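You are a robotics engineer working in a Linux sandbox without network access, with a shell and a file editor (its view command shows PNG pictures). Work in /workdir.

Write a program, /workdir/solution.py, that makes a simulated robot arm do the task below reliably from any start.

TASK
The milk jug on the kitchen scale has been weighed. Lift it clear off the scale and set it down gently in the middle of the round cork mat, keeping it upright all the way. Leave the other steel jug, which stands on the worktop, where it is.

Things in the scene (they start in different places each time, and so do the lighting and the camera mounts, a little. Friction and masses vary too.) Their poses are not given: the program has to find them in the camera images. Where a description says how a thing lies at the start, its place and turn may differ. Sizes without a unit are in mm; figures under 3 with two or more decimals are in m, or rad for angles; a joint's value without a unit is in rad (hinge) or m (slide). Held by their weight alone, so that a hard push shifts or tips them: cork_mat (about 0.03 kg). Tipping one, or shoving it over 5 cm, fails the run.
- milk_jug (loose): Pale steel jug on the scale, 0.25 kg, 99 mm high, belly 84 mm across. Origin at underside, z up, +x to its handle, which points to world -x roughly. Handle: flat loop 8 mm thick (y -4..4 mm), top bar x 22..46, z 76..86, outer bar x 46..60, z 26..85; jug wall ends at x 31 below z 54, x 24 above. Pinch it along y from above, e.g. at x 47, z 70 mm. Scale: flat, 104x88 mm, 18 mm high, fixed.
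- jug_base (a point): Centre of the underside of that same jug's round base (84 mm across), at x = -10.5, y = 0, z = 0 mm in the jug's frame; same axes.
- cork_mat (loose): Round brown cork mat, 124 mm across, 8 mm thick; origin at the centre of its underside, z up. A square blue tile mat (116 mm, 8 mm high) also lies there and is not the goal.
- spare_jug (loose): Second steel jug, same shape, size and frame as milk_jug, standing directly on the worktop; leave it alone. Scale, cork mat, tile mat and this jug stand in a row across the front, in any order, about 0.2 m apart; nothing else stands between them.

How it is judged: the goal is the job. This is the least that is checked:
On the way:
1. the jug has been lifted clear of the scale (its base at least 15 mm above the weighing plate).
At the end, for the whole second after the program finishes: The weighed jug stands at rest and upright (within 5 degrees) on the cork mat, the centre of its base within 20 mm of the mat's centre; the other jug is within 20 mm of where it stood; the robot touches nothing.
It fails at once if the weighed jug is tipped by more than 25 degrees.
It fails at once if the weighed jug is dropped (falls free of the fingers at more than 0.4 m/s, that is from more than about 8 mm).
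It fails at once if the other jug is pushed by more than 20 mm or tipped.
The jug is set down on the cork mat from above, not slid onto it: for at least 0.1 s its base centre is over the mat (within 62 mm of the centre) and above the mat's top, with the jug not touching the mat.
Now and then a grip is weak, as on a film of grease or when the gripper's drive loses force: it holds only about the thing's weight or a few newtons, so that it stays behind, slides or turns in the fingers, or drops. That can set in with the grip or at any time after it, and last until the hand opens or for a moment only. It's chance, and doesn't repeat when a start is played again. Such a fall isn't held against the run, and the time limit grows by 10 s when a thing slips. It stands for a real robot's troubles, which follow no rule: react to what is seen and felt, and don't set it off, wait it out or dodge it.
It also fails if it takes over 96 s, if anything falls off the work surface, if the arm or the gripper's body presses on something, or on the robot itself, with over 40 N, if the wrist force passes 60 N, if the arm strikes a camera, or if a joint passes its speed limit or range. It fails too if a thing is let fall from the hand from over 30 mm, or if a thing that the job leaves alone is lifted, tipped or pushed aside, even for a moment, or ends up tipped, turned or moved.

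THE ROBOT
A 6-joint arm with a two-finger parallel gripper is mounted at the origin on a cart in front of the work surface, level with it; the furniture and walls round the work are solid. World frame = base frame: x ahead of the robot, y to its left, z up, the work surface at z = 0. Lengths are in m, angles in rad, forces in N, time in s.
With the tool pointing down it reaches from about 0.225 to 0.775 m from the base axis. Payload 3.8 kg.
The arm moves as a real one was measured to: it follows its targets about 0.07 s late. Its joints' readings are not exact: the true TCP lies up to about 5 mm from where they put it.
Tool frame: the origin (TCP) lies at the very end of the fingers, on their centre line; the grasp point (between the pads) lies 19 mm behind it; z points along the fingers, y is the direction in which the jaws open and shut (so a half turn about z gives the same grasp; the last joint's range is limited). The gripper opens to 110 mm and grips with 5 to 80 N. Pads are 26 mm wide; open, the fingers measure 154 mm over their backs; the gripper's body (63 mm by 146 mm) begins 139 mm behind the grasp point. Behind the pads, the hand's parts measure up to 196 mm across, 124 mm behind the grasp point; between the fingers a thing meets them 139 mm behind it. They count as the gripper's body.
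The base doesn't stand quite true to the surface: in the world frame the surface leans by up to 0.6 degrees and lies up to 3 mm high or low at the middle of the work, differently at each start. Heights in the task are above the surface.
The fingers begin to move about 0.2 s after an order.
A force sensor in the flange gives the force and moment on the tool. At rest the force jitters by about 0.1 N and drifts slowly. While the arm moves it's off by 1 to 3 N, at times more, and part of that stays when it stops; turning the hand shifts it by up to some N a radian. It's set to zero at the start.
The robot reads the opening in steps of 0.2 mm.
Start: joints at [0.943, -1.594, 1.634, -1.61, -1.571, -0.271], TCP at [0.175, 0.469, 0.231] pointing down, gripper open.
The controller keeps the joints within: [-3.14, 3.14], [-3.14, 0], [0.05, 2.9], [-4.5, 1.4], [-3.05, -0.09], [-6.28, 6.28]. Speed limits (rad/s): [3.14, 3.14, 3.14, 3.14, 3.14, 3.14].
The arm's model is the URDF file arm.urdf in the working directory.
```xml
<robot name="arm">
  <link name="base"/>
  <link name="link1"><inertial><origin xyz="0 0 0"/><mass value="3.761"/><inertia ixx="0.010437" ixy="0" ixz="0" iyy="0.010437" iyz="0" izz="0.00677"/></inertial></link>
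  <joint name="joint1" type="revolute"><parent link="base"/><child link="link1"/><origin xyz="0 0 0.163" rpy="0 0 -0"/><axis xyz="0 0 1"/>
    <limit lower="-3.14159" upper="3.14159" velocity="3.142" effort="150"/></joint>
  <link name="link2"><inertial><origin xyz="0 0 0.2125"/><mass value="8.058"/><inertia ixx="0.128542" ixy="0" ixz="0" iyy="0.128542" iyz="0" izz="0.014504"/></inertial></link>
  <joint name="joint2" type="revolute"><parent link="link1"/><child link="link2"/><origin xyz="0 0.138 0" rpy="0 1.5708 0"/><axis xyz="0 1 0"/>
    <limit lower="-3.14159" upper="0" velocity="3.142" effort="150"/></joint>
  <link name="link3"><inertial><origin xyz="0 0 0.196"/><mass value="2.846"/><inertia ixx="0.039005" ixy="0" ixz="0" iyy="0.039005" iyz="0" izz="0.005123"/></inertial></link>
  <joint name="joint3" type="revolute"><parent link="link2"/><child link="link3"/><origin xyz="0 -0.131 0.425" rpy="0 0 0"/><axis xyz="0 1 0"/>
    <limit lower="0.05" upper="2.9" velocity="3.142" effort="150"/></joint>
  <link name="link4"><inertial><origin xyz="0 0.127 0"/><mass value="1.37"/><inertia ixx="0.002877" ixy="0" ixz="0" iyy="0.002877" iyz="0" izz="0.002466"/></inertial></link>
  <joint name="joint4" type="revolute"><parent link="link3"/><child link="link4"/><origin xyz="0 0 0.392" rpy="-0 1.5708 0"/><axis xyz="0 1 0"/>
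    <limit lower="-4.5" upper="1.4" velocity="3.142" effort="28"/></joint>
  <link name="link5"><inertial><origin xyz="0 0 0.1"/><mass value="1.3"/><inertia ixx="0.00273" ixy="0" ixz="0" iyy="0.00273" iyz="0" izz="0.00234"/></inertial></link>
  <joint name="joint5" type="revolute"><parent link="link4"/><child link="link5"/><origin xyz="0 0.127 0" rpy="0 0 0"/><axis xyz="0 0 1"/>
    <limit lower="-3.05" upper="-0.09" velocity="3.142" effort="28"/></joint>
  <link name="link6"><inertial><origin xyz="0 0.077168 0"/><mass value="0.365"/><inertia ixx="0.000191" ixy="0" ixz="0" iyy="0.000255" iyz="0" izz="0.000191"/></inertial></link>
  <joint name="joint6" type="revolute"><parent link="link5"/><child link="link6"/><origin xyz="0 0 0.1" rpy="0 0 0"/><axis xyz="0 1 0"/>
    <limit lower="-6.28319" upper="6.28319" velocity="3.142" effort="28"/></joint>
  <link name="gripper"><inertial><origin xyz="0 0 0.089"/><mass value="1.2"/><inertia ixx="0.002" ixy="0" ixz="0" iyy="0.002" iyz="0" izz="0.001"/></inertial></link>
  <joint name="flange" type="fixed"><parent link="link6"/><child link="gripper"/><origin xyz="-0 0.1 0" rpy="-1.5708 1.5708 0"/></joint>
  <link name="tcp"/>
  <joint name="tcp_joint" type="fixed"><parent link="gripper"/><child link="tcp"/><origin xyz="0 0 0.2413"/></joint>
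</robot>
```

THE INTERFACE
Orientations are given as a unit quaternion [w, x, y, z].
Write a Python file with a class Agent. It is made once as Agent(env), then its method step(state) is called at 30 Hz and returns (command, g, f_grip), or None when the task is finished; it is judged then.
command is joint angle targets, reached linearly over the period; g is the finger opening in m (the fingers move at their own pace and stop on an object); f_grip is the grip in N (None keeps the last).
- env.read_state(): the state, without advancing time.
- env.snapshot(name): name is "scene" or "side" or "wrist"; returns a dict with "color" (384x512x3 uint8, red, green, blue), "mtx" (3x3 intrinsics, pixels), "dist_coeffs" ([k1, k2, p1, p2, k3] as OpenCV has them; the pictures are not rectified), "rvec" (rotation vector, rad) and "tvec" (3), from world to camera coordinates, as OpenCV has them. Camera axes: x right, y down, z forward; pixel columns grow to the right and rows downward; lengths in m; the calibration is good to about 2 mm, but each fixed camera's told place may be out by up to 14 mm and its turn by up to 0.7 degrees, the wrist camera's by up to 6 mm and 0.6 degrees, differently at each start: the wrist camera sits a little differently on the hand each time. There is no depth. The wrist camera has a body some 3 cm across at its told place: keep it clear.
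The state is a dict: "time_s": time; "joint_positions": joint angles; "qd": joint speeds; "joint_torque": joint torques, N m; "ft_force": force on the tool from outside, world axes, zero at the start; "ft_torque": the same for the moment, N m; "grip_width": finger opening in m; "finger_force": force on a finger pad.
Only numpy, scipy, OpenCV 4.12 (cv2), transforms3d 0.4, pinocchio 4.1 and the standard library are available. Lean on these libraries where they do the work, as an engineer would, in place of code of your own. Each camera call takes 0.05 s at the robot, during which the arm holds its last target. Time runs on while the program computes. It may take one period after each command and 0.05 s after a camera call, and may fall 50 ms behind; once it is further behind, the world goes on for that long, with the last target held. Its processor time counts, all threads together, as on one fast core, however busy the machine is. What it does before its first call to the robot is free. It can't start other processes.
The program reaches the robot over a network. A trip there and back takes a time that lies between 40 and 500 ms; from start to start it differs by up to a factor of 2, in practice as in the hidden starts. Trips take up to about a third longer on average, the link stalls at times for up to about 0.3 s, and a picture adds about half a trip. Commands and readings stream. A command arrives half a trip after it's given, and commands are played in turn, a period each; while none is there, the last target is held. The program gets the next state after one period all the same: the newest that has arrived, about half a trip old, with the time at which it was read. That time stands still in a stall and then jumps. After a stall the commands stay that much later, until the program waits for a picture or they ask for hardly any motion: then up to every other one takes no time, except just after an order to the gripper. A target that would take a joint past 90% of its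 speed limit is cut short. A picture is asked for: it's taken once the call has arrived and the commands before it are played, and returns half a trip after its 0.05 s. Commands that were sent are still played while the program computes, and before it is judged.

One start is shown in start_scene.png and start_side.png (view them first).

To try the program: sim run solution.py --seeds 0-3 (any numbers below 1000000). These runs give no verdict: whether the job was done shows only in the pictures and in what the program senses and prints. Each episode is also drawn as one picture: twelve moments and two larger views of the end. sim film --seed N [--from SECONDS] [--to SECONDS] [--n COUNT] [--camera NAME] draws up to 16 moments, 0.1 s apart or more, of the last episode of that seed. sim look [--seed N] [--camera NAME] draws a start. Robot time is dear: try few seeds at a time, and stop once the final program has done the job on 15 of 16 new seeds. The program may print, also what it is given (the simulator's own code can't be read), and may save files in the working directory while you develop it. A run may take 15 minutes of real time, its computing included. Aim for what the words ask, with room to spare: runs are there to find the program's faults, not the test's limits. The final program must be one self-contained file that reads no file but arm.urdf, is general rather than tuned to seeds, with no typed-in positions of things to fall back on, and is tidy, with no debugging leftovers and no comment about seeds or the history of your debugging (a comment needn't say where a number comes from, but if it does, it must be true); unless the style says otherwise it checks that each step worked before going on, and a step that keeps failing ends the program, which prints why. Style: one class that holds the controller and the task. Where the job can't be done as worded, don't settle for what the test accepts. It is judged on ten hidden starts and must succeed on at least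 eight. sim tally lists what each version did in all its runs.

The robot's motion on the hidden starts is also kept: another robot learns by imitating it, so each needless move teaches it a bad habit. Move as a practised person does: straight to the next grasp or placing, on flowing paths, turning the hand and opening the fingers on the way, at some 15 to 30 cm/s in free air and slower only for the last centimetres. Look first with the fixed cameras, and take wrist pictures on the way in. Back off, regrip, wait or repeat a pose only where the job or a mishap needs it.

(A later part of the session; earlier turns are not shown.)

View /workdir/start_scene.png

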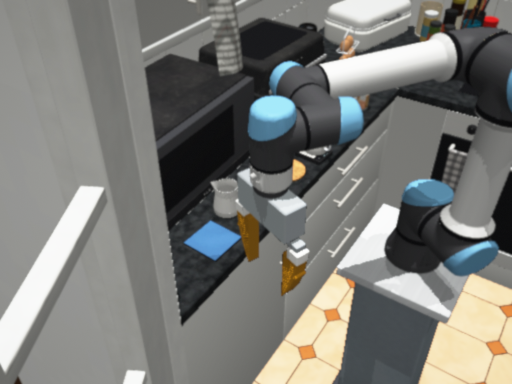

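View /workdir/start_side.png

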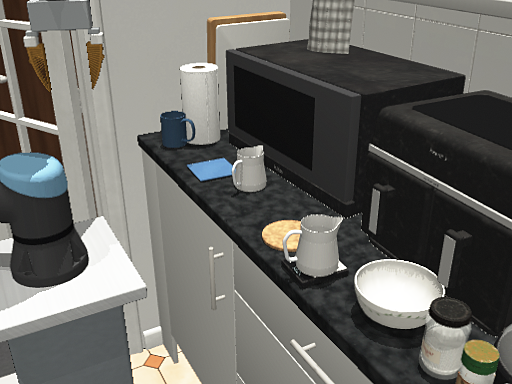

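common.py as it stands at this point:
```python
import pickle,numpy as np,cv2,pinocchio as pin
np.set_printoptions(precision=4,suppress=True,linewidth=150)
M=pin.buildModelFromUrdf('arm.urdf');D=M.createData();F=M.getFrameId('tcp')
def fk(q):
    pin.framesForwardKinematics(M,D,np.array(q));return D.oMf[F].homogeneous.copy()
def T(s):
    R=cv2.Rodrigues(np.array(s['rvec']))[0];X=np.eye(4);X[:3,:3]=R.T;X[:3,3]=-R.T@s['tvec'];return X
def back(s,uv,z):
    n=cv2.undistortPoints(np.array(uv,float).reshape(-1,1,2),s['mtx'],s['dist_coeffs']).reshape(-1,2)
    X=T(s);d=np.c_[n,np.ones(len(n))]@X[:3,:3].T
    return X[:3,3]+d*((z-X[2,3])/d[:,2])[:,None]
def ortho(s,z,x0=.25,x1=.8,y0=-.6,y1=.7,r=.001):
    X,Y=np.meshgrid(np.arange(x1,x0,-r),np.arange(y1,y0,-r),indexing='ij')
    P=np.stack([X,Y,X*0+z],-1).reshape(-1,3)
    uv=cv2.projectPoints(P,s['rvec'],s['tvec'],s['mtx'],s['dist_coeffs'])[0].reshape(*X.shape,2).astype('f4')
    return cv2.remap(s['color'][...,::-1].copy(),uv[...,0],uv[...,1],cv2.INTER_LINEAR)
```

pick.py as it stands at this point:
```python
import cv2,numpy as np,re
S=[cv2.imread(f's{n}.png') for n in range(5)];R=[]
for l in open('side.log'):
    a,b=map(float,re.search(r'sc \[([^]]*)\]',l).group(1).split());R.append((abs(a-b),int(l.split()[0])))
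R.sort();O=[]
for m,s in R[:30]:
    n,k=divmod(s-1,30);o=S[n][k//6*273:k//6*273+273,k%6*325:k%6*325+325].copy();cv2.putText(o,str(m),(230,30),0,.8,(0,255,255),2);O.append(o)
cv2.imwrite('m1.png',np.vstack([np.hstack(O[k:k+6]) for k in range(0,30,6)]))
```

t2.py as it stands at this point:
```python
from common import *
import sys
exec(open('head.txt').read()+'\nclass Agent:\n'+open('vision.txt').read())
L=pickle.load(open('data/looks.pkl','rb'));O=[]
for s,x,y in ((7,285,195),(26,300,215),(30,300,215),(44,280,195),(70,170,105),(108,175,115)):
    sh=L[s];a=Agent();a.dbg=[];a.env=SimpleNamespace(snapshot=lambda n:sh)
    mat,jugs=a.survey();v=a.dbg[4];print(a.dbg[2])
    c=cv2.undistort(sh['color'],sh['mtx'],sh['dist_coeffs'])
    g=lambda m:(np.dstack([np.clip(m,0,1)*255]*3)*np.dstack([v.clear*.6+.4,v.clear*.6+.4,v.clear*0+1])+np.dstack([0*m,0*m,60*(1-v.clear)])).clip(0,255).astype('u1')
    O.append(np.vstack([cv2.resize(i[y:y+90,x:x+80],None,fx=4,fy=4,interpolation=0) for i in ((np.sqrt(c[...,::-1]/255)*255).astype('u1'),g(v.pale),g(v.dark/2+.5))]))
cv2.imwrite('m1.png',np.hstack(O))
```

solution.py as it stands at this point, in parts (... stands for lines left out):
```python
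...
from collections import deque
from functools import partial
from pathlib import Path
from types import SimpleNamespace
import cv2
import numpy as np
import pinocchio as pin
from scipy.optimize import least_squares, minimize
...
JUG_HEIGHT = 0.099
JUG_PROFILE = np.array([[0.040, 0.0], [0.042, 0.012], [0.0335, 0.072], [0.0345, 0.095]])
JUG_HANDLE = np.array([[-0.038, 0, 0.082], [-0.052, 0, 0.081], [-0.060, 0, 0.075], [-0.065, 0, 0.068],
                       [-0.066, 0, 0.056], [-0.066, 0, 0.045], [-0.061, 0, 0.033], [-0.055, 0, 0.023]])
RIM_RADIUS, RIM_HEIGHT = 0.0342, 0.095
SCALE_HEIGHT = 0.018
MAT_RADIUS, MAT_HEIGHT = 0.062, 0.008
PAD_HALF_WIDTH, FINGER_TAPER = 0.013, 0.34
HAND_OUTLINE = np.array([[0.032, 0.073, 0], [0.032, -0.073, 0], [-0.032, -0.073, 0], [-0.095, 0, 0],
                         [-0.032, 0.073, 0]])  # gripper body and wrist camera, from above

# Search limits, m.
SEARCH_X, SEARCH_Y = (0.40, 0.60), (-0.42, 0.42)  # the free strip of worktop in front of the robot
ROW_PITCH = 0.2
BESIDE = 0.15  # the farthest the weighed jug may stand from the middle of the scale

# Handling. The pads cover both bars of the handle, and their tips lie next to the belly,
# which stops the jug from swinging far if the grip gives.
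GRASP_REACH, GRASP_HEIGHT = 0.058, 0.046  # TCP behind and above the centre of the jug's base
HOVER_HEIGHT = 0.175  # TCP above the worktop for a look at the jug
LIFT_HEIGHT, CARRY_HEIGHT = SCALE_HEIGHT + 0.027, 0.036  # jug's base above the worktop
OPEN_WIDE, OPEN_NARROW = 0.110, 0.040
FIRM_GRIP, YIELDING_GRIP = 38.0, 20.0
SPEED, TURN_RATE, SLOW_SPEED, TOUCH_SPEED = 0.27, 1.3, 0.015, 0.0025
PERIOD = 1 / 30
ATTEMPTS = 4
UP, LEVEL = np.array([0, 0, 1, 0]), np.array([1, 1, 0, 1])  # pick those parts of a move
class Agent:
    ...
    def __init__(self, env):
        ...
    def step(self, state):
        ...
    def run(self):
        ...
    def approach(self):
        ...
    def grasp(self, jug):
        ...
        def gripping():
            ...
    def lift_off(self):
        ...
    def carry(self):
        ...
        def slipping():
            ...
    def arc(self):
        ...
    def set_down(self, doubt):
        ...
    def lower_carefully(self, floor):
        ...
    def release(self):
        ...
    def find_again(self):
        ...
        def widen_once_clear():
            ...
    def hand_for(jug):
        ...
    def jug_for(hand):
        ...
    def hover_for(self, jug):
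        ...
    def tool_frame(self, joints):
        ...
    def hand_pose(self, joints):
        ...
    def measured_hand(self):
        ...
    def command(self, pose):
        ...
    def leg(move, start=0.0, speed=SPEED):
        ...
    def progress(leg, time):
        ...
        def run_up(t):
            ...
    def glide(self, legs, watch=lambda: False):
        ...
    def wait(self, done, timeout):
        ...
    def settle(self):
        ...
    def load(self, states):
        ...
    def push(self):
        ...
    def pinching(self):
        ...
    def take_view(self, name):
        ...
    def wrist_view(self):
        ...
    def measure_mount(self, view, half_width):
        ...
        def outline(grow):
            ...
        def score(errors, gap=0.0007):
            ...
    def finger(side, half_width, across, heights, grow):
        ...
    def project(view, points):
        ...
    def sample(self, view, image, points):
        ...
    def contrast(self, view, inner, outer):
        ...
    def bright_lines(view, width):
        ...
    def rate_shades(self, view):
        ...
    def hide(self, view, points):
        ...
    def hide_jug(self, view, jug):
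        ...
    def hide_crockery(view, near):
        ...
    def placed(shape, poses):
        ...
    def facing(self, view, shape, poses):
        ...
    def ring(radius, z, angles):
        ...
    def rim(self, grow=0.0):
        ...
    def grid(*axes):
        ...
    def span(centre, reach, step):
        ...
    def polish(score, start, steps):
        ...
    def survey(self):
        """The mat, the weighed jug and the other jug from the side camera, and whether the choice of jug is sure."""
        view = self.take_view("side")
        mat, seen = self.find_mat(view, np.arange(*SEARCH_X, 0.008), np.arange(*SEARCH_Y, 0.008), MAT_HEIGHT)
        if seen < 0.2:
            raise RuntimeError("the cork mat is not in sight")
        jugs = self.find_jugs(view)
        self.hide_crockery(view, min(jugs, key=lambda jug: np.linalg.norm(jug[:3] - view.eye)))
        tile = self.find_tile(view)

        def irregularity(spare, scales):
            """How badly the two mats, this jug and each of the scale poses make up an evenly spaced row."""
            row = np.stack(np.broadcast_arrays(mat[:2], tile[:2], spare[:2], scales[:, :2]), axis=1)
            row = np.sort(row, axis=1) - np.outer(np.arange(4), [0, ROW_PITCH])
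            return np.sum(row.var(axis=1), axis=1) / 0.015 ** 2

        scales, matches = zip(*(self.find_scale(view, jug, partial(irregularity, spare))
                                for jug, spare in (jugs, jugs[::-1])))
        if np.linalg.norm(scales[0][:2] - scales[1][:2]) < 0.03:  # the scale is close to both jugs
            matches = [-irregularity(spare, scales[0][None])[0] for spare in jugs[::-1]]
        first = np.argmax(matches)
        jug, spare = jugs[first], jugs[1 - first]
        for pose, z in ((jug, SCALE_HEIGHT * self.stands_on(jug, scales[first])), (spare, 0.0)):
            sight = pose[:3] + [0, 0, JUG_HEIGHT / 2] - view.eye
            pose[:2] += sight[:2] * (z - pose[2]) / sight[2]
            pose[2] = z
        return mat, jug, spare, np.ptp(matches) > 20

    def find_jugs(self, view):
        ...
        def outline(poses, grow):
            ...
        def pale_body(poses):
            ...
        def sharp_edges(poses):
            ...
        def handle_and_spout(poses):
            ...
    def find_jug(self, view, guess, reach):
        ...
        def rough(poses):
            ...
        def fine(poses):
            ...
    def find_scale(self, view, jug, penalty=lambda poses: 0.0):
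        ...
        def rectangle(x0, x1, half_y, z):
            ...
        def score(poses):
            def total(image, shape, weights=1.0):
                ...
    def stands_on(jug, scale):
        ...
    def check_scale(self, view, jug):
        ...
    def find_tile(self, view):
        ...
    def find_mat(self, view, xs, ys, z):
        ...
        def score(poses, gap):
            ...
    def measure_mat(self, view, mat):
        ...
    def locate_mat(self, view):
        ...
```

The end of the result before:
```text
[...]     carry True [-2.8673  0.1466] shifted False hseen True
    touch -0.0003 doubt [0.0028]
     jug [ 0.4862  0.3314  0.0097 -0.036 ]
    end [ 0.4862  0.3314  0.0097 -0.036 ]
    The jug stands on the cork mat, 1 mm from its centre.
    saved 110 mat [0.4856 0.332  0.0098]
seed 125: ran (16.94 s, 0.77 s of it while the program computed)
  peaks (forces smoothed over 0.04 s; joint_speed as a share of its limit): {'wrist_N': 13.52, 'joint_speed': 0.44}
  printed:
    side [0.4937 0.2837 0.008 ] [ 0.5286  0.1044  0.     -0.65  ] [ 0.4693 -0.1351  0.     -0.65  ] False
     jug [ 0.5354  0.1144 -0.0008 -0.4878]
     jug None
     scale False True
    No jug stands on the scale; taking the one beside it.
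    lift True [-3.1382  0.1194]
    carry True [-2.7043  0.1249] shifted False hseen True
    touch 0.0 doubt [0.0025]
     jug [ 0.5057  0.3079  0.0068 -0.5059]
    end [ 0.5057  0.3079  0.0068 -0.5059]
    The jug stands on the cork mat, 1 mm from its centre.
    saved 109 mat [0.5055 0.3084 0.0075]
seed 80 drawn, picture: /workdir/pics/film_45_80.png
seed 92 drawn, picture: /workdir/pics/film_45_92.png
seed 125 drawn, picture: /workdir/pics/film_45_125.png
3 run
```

```bash
cd /workdir; cat > t3.py <<'E'
from common import *
from solution import *
class A(Agent):
    def find_scale(s,v,j,*p):
        r=super().find_scale(v,j,*p);print('  scale for',j[:2],r[0],round(r[1],1),[round(x(r[0][None])[0],1) for x in p]);s.sc=r[0];return r
    def find_tile(s,v): r=super().find_tile(v);print('  tile',r[:2]);return r
O=[]
for n in (109,106,108,107):
    shots,log,marks=pickle.load(open(f'data/r{n}.pkl','rb'));it=iter(shots)
    a=A(SimpleNamespace(snapshot=lambda n:next(it),read_state=lambda:shots[1]['state']))
    mat,j,a.spare,_=a.survey();print(n,mat,j,a.spare)
    a.hand=shots[1]['hand'];v=a.wrist_view();g=j;j=a.find_jug(v,j,.07);a.spare[:2]+=j[:2]-g[:2];print(a.check_scale(v,j))
    sh=shots[1];w=(cv2.undistort(sh['color'],sh['mtx'],sh['dist_coeffs'])[...,::-1]*np.dstack([v.clear*.4+.6,v.clear*.4+.6,v.clear*0+1])).astype('u1').copy()
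    cv2.polylines(w,[a.project(v,a.placed(np.array([[-.052,-.044,0],[-.052,.044,0],[.052,.044,0],[.052,-.044,0]]),a.sc)[0]).astype('i4')],1,(0,255,0))
    O.append(w)
cv2.imwrite('m1.png',cv2.resize(np.vstack([np.hstack(O[:2]),np.hstack(O[2:])]),None,fx=1.5,fy=1.5))
E
OMP_NUM_THREADS=1 python t3.py
```

View /workdir/m1.png

```text
  tile [ 0.5 -0.3]
  scale for [0.5183 0.0863] [ 0.4847 -0.0034  0.018  -0.5075] 16.1 [np.float64(8.0)]
  scale for [ 0.46   -0.1493] [ 0.4852 -0.012   0.018   0.0873] 24.5 [np.float64(8.8)]
109 [0.4937 0.2837 0.008 ] [ 0.5286  0.1044  0.     -0.65  ] [ 0.4693 -0.1351  0.     -0.65  ]
  scale for [0.5354 0.1144] [ 0.4966 -0.0068  0.018   0.0662] 37.1 []
(np.False_, True)
  tile [ 0.52 -0.26]
  scale for [0.4983 0.0957] [0.5062 0.1415 0.018  0.0195] -9.8 [np.float64(11.2)]
  scale for [0.465  0.2287] [ 0.4533  0.3535  0.018  -0.0309] 31.3 [np.float64(4.9)]
106 [ 0.5025 -0.0861  0.008 ] [0.4738 0.2482 0.     0.15  ] [0.5076 0.1131 0.     0.35  ]
  scale for [0.487  0.2623] [ 0.5185  0.1223  0.018  -0.7274] 3.4 []
(np.False_, np.False_)
  tile [ 0.52 -0.21]
  scale for [ 0.53 -0.07] [ 0.5226 -0.0551  0.018  -0.011 ] -3.9 [np.float64(8.0)]
  scale for [0.4667 0.1307] [ 0.4695  0.2794  0.018  -0.1548] 19.1 [np.float64(15.7)]
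108 [0.5346 0.4134 0.008 ] [ 0.4758  0.1486  0.     -0.5   ] [ 0.5401 -0.0552  0.     -0.55  ]
  scale for [0.4727 0.1199] [ 0.4707  0.2427  0.018  -0.1438] 71.5 []
(np.False_, True)
  tile [0.52 0.33]
  scale for [ 0.5083 -0.0793] [ 0.5147 -0.0628  0.018   0.7457] -9.5 [np.float64(10.8)]
  scale for [0.4483 0.049 ] [ 0.4566  0.1064  0.018  -0.6732] -0.0 [np.float64(4.0)]
107 [ 0.5212 -0.2552  0.008 ] [ 0.439   0.0315  0.018  -0.6   ] [ 0.5186 -0.0639  0.      0.15  ]
  scale for [0.4588 0.0592] [ 0.5187  0.1766  0.018  -0.2218] 48.8 []
(np.False_, True)
```

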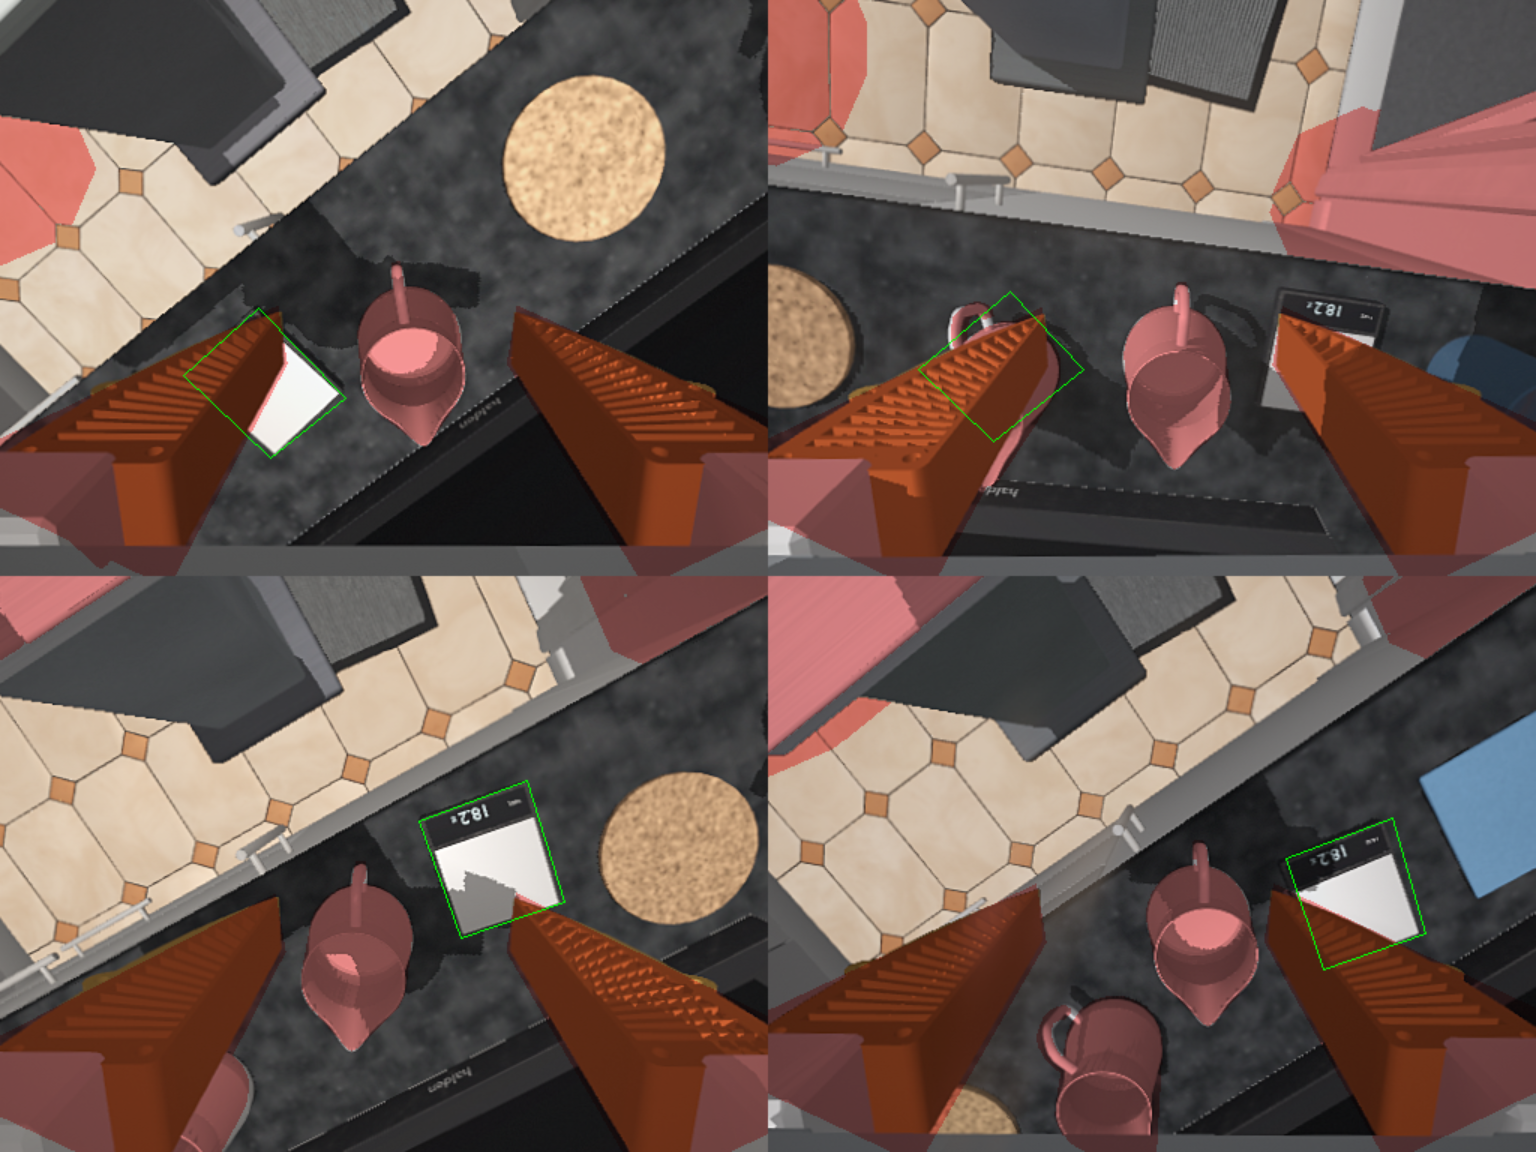

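```bash
cd /workdir; python - <<'E'
s=open('solution.py').read()
s=s.replace("(-0.42, 0.42)","(-0.45, 0.45)")
s=s.replace('''            row = np.sort(row, axis=1) - np.outer(np.arange(4), [0, ROW_PITCH])
            return np.sum(row.var(axis=1), axis=1) / 0.015 ** 2
''','''            row[..., 1] -= ROW_PITCH * row[..., 1].argsort().argsort()
            weights = [1, 1, 1, 0.3]
            row -= np.average(row, axis=1, weights=weights, keepdims=True)
            return np.average(np.sum(row ** 2, axis=2), axis=1, weights=weights) / 0.015 ** 2
''')
s=s.replace('''            matches = [-irregularity(spare, scales[0][None])[0] for spare in jugs[::-1]]
''','''            matches = [20 * self.stands_on(jug, scales[0]) - irregularity(spare, scales[0][None])[0]
                       for jug, spare in (jugs, jugs[::-1])]
''')
open('solution.py','w').write(s)
E
cat > tside2.py <<'E'
from common import *
from solution import *
import re,glob
old={int(l.split()[0]):[np.array(x.split(),float) for x in re.findall(r'\[([^]]*)\]',l)] for l in open('side.log')}
L=pickle.load(open('data/looks.pkl','rb'));O=[];ns=0
for s,sh in L.items():
    a=Agent(SimpleNamespace(snapshot=lambda n:sh));mat,j,sp,sure=a.survey();o=old[s];ns+=sure
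    if max(np.abs(mat[:2]-o[0]).max(),np.abs(j[:2]-o[1][:2]).max(),np.abs(sp[:2]-o[2][:2]).max())>.025: print(s,mat,j,sp,sure,o[:3])
    v=a.take_view('side');o=cv2.resize(cv2.undistort(sh['color'],sh['mtx'],sh['dist_coeffs'])[100:310,150:400,::-1],None,fx=.8,fy=.8)
    for p,c in ((j,(0,255,0)),(sp,(0,0,255))): cv2.polylines(o,[((a.project(v,a.placed(a.rim(),p)[0])-[150,100])*.8).astype('i4')],1,c,2)
    cv2.putText(o,str(s)+('' if sure else '?'),(3,160),0,.6,(0,255,255),2);O.append(o)
print('sure',ns)
cv2.imwrite('m2.png',np.vstack([np.hstack(O[k:k+10]) for k in range(0,70,10)]));cv2.imwrite('m3.png',np.vstack([np.hstack(O[k:k+10]) for k in range(70,130,10)]))
seen=set()
for f in sorted(glob.glob('data/r*.pkl')):
    shots=pickle.load(open(f,'rb'))[0];k=tuple(shots[0]['tvec'])
    if k in seen: continue
    seen.add(k);a=Agent(SimpleNamespace(snapshot=lambda n:shots[0]));mat,j,sp,sure=a.survey();d=np.abs(a.jug_for(shots[1]['hand'])-j)[:2].max()
    if d>.03: print(f,j,sp,sure,d)
E
OMP_NUM_THREADS=1 python tside2.py
```

View /workdir/m2.png

View /workdir/m3.png

```text
13 [ 0.4763 -0.0653  0.008 ] [ 0.4803  0.1399  0.018  -0.35  ] [ 0.4862 -0.4315  0.     -1.3   ] False [array([ 0.48, -0.07]), array([ 0.48,  0.14, -0.3 ]), array([ 0.5 ,  0.28, -0.1 ])]
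sure 88
data/r109.pkl [ 0.4693 -0.1348  0.     -0.65  ] [ 0.5286  0.1048  0.     -0.65  ] False 0.23918706023337616
```

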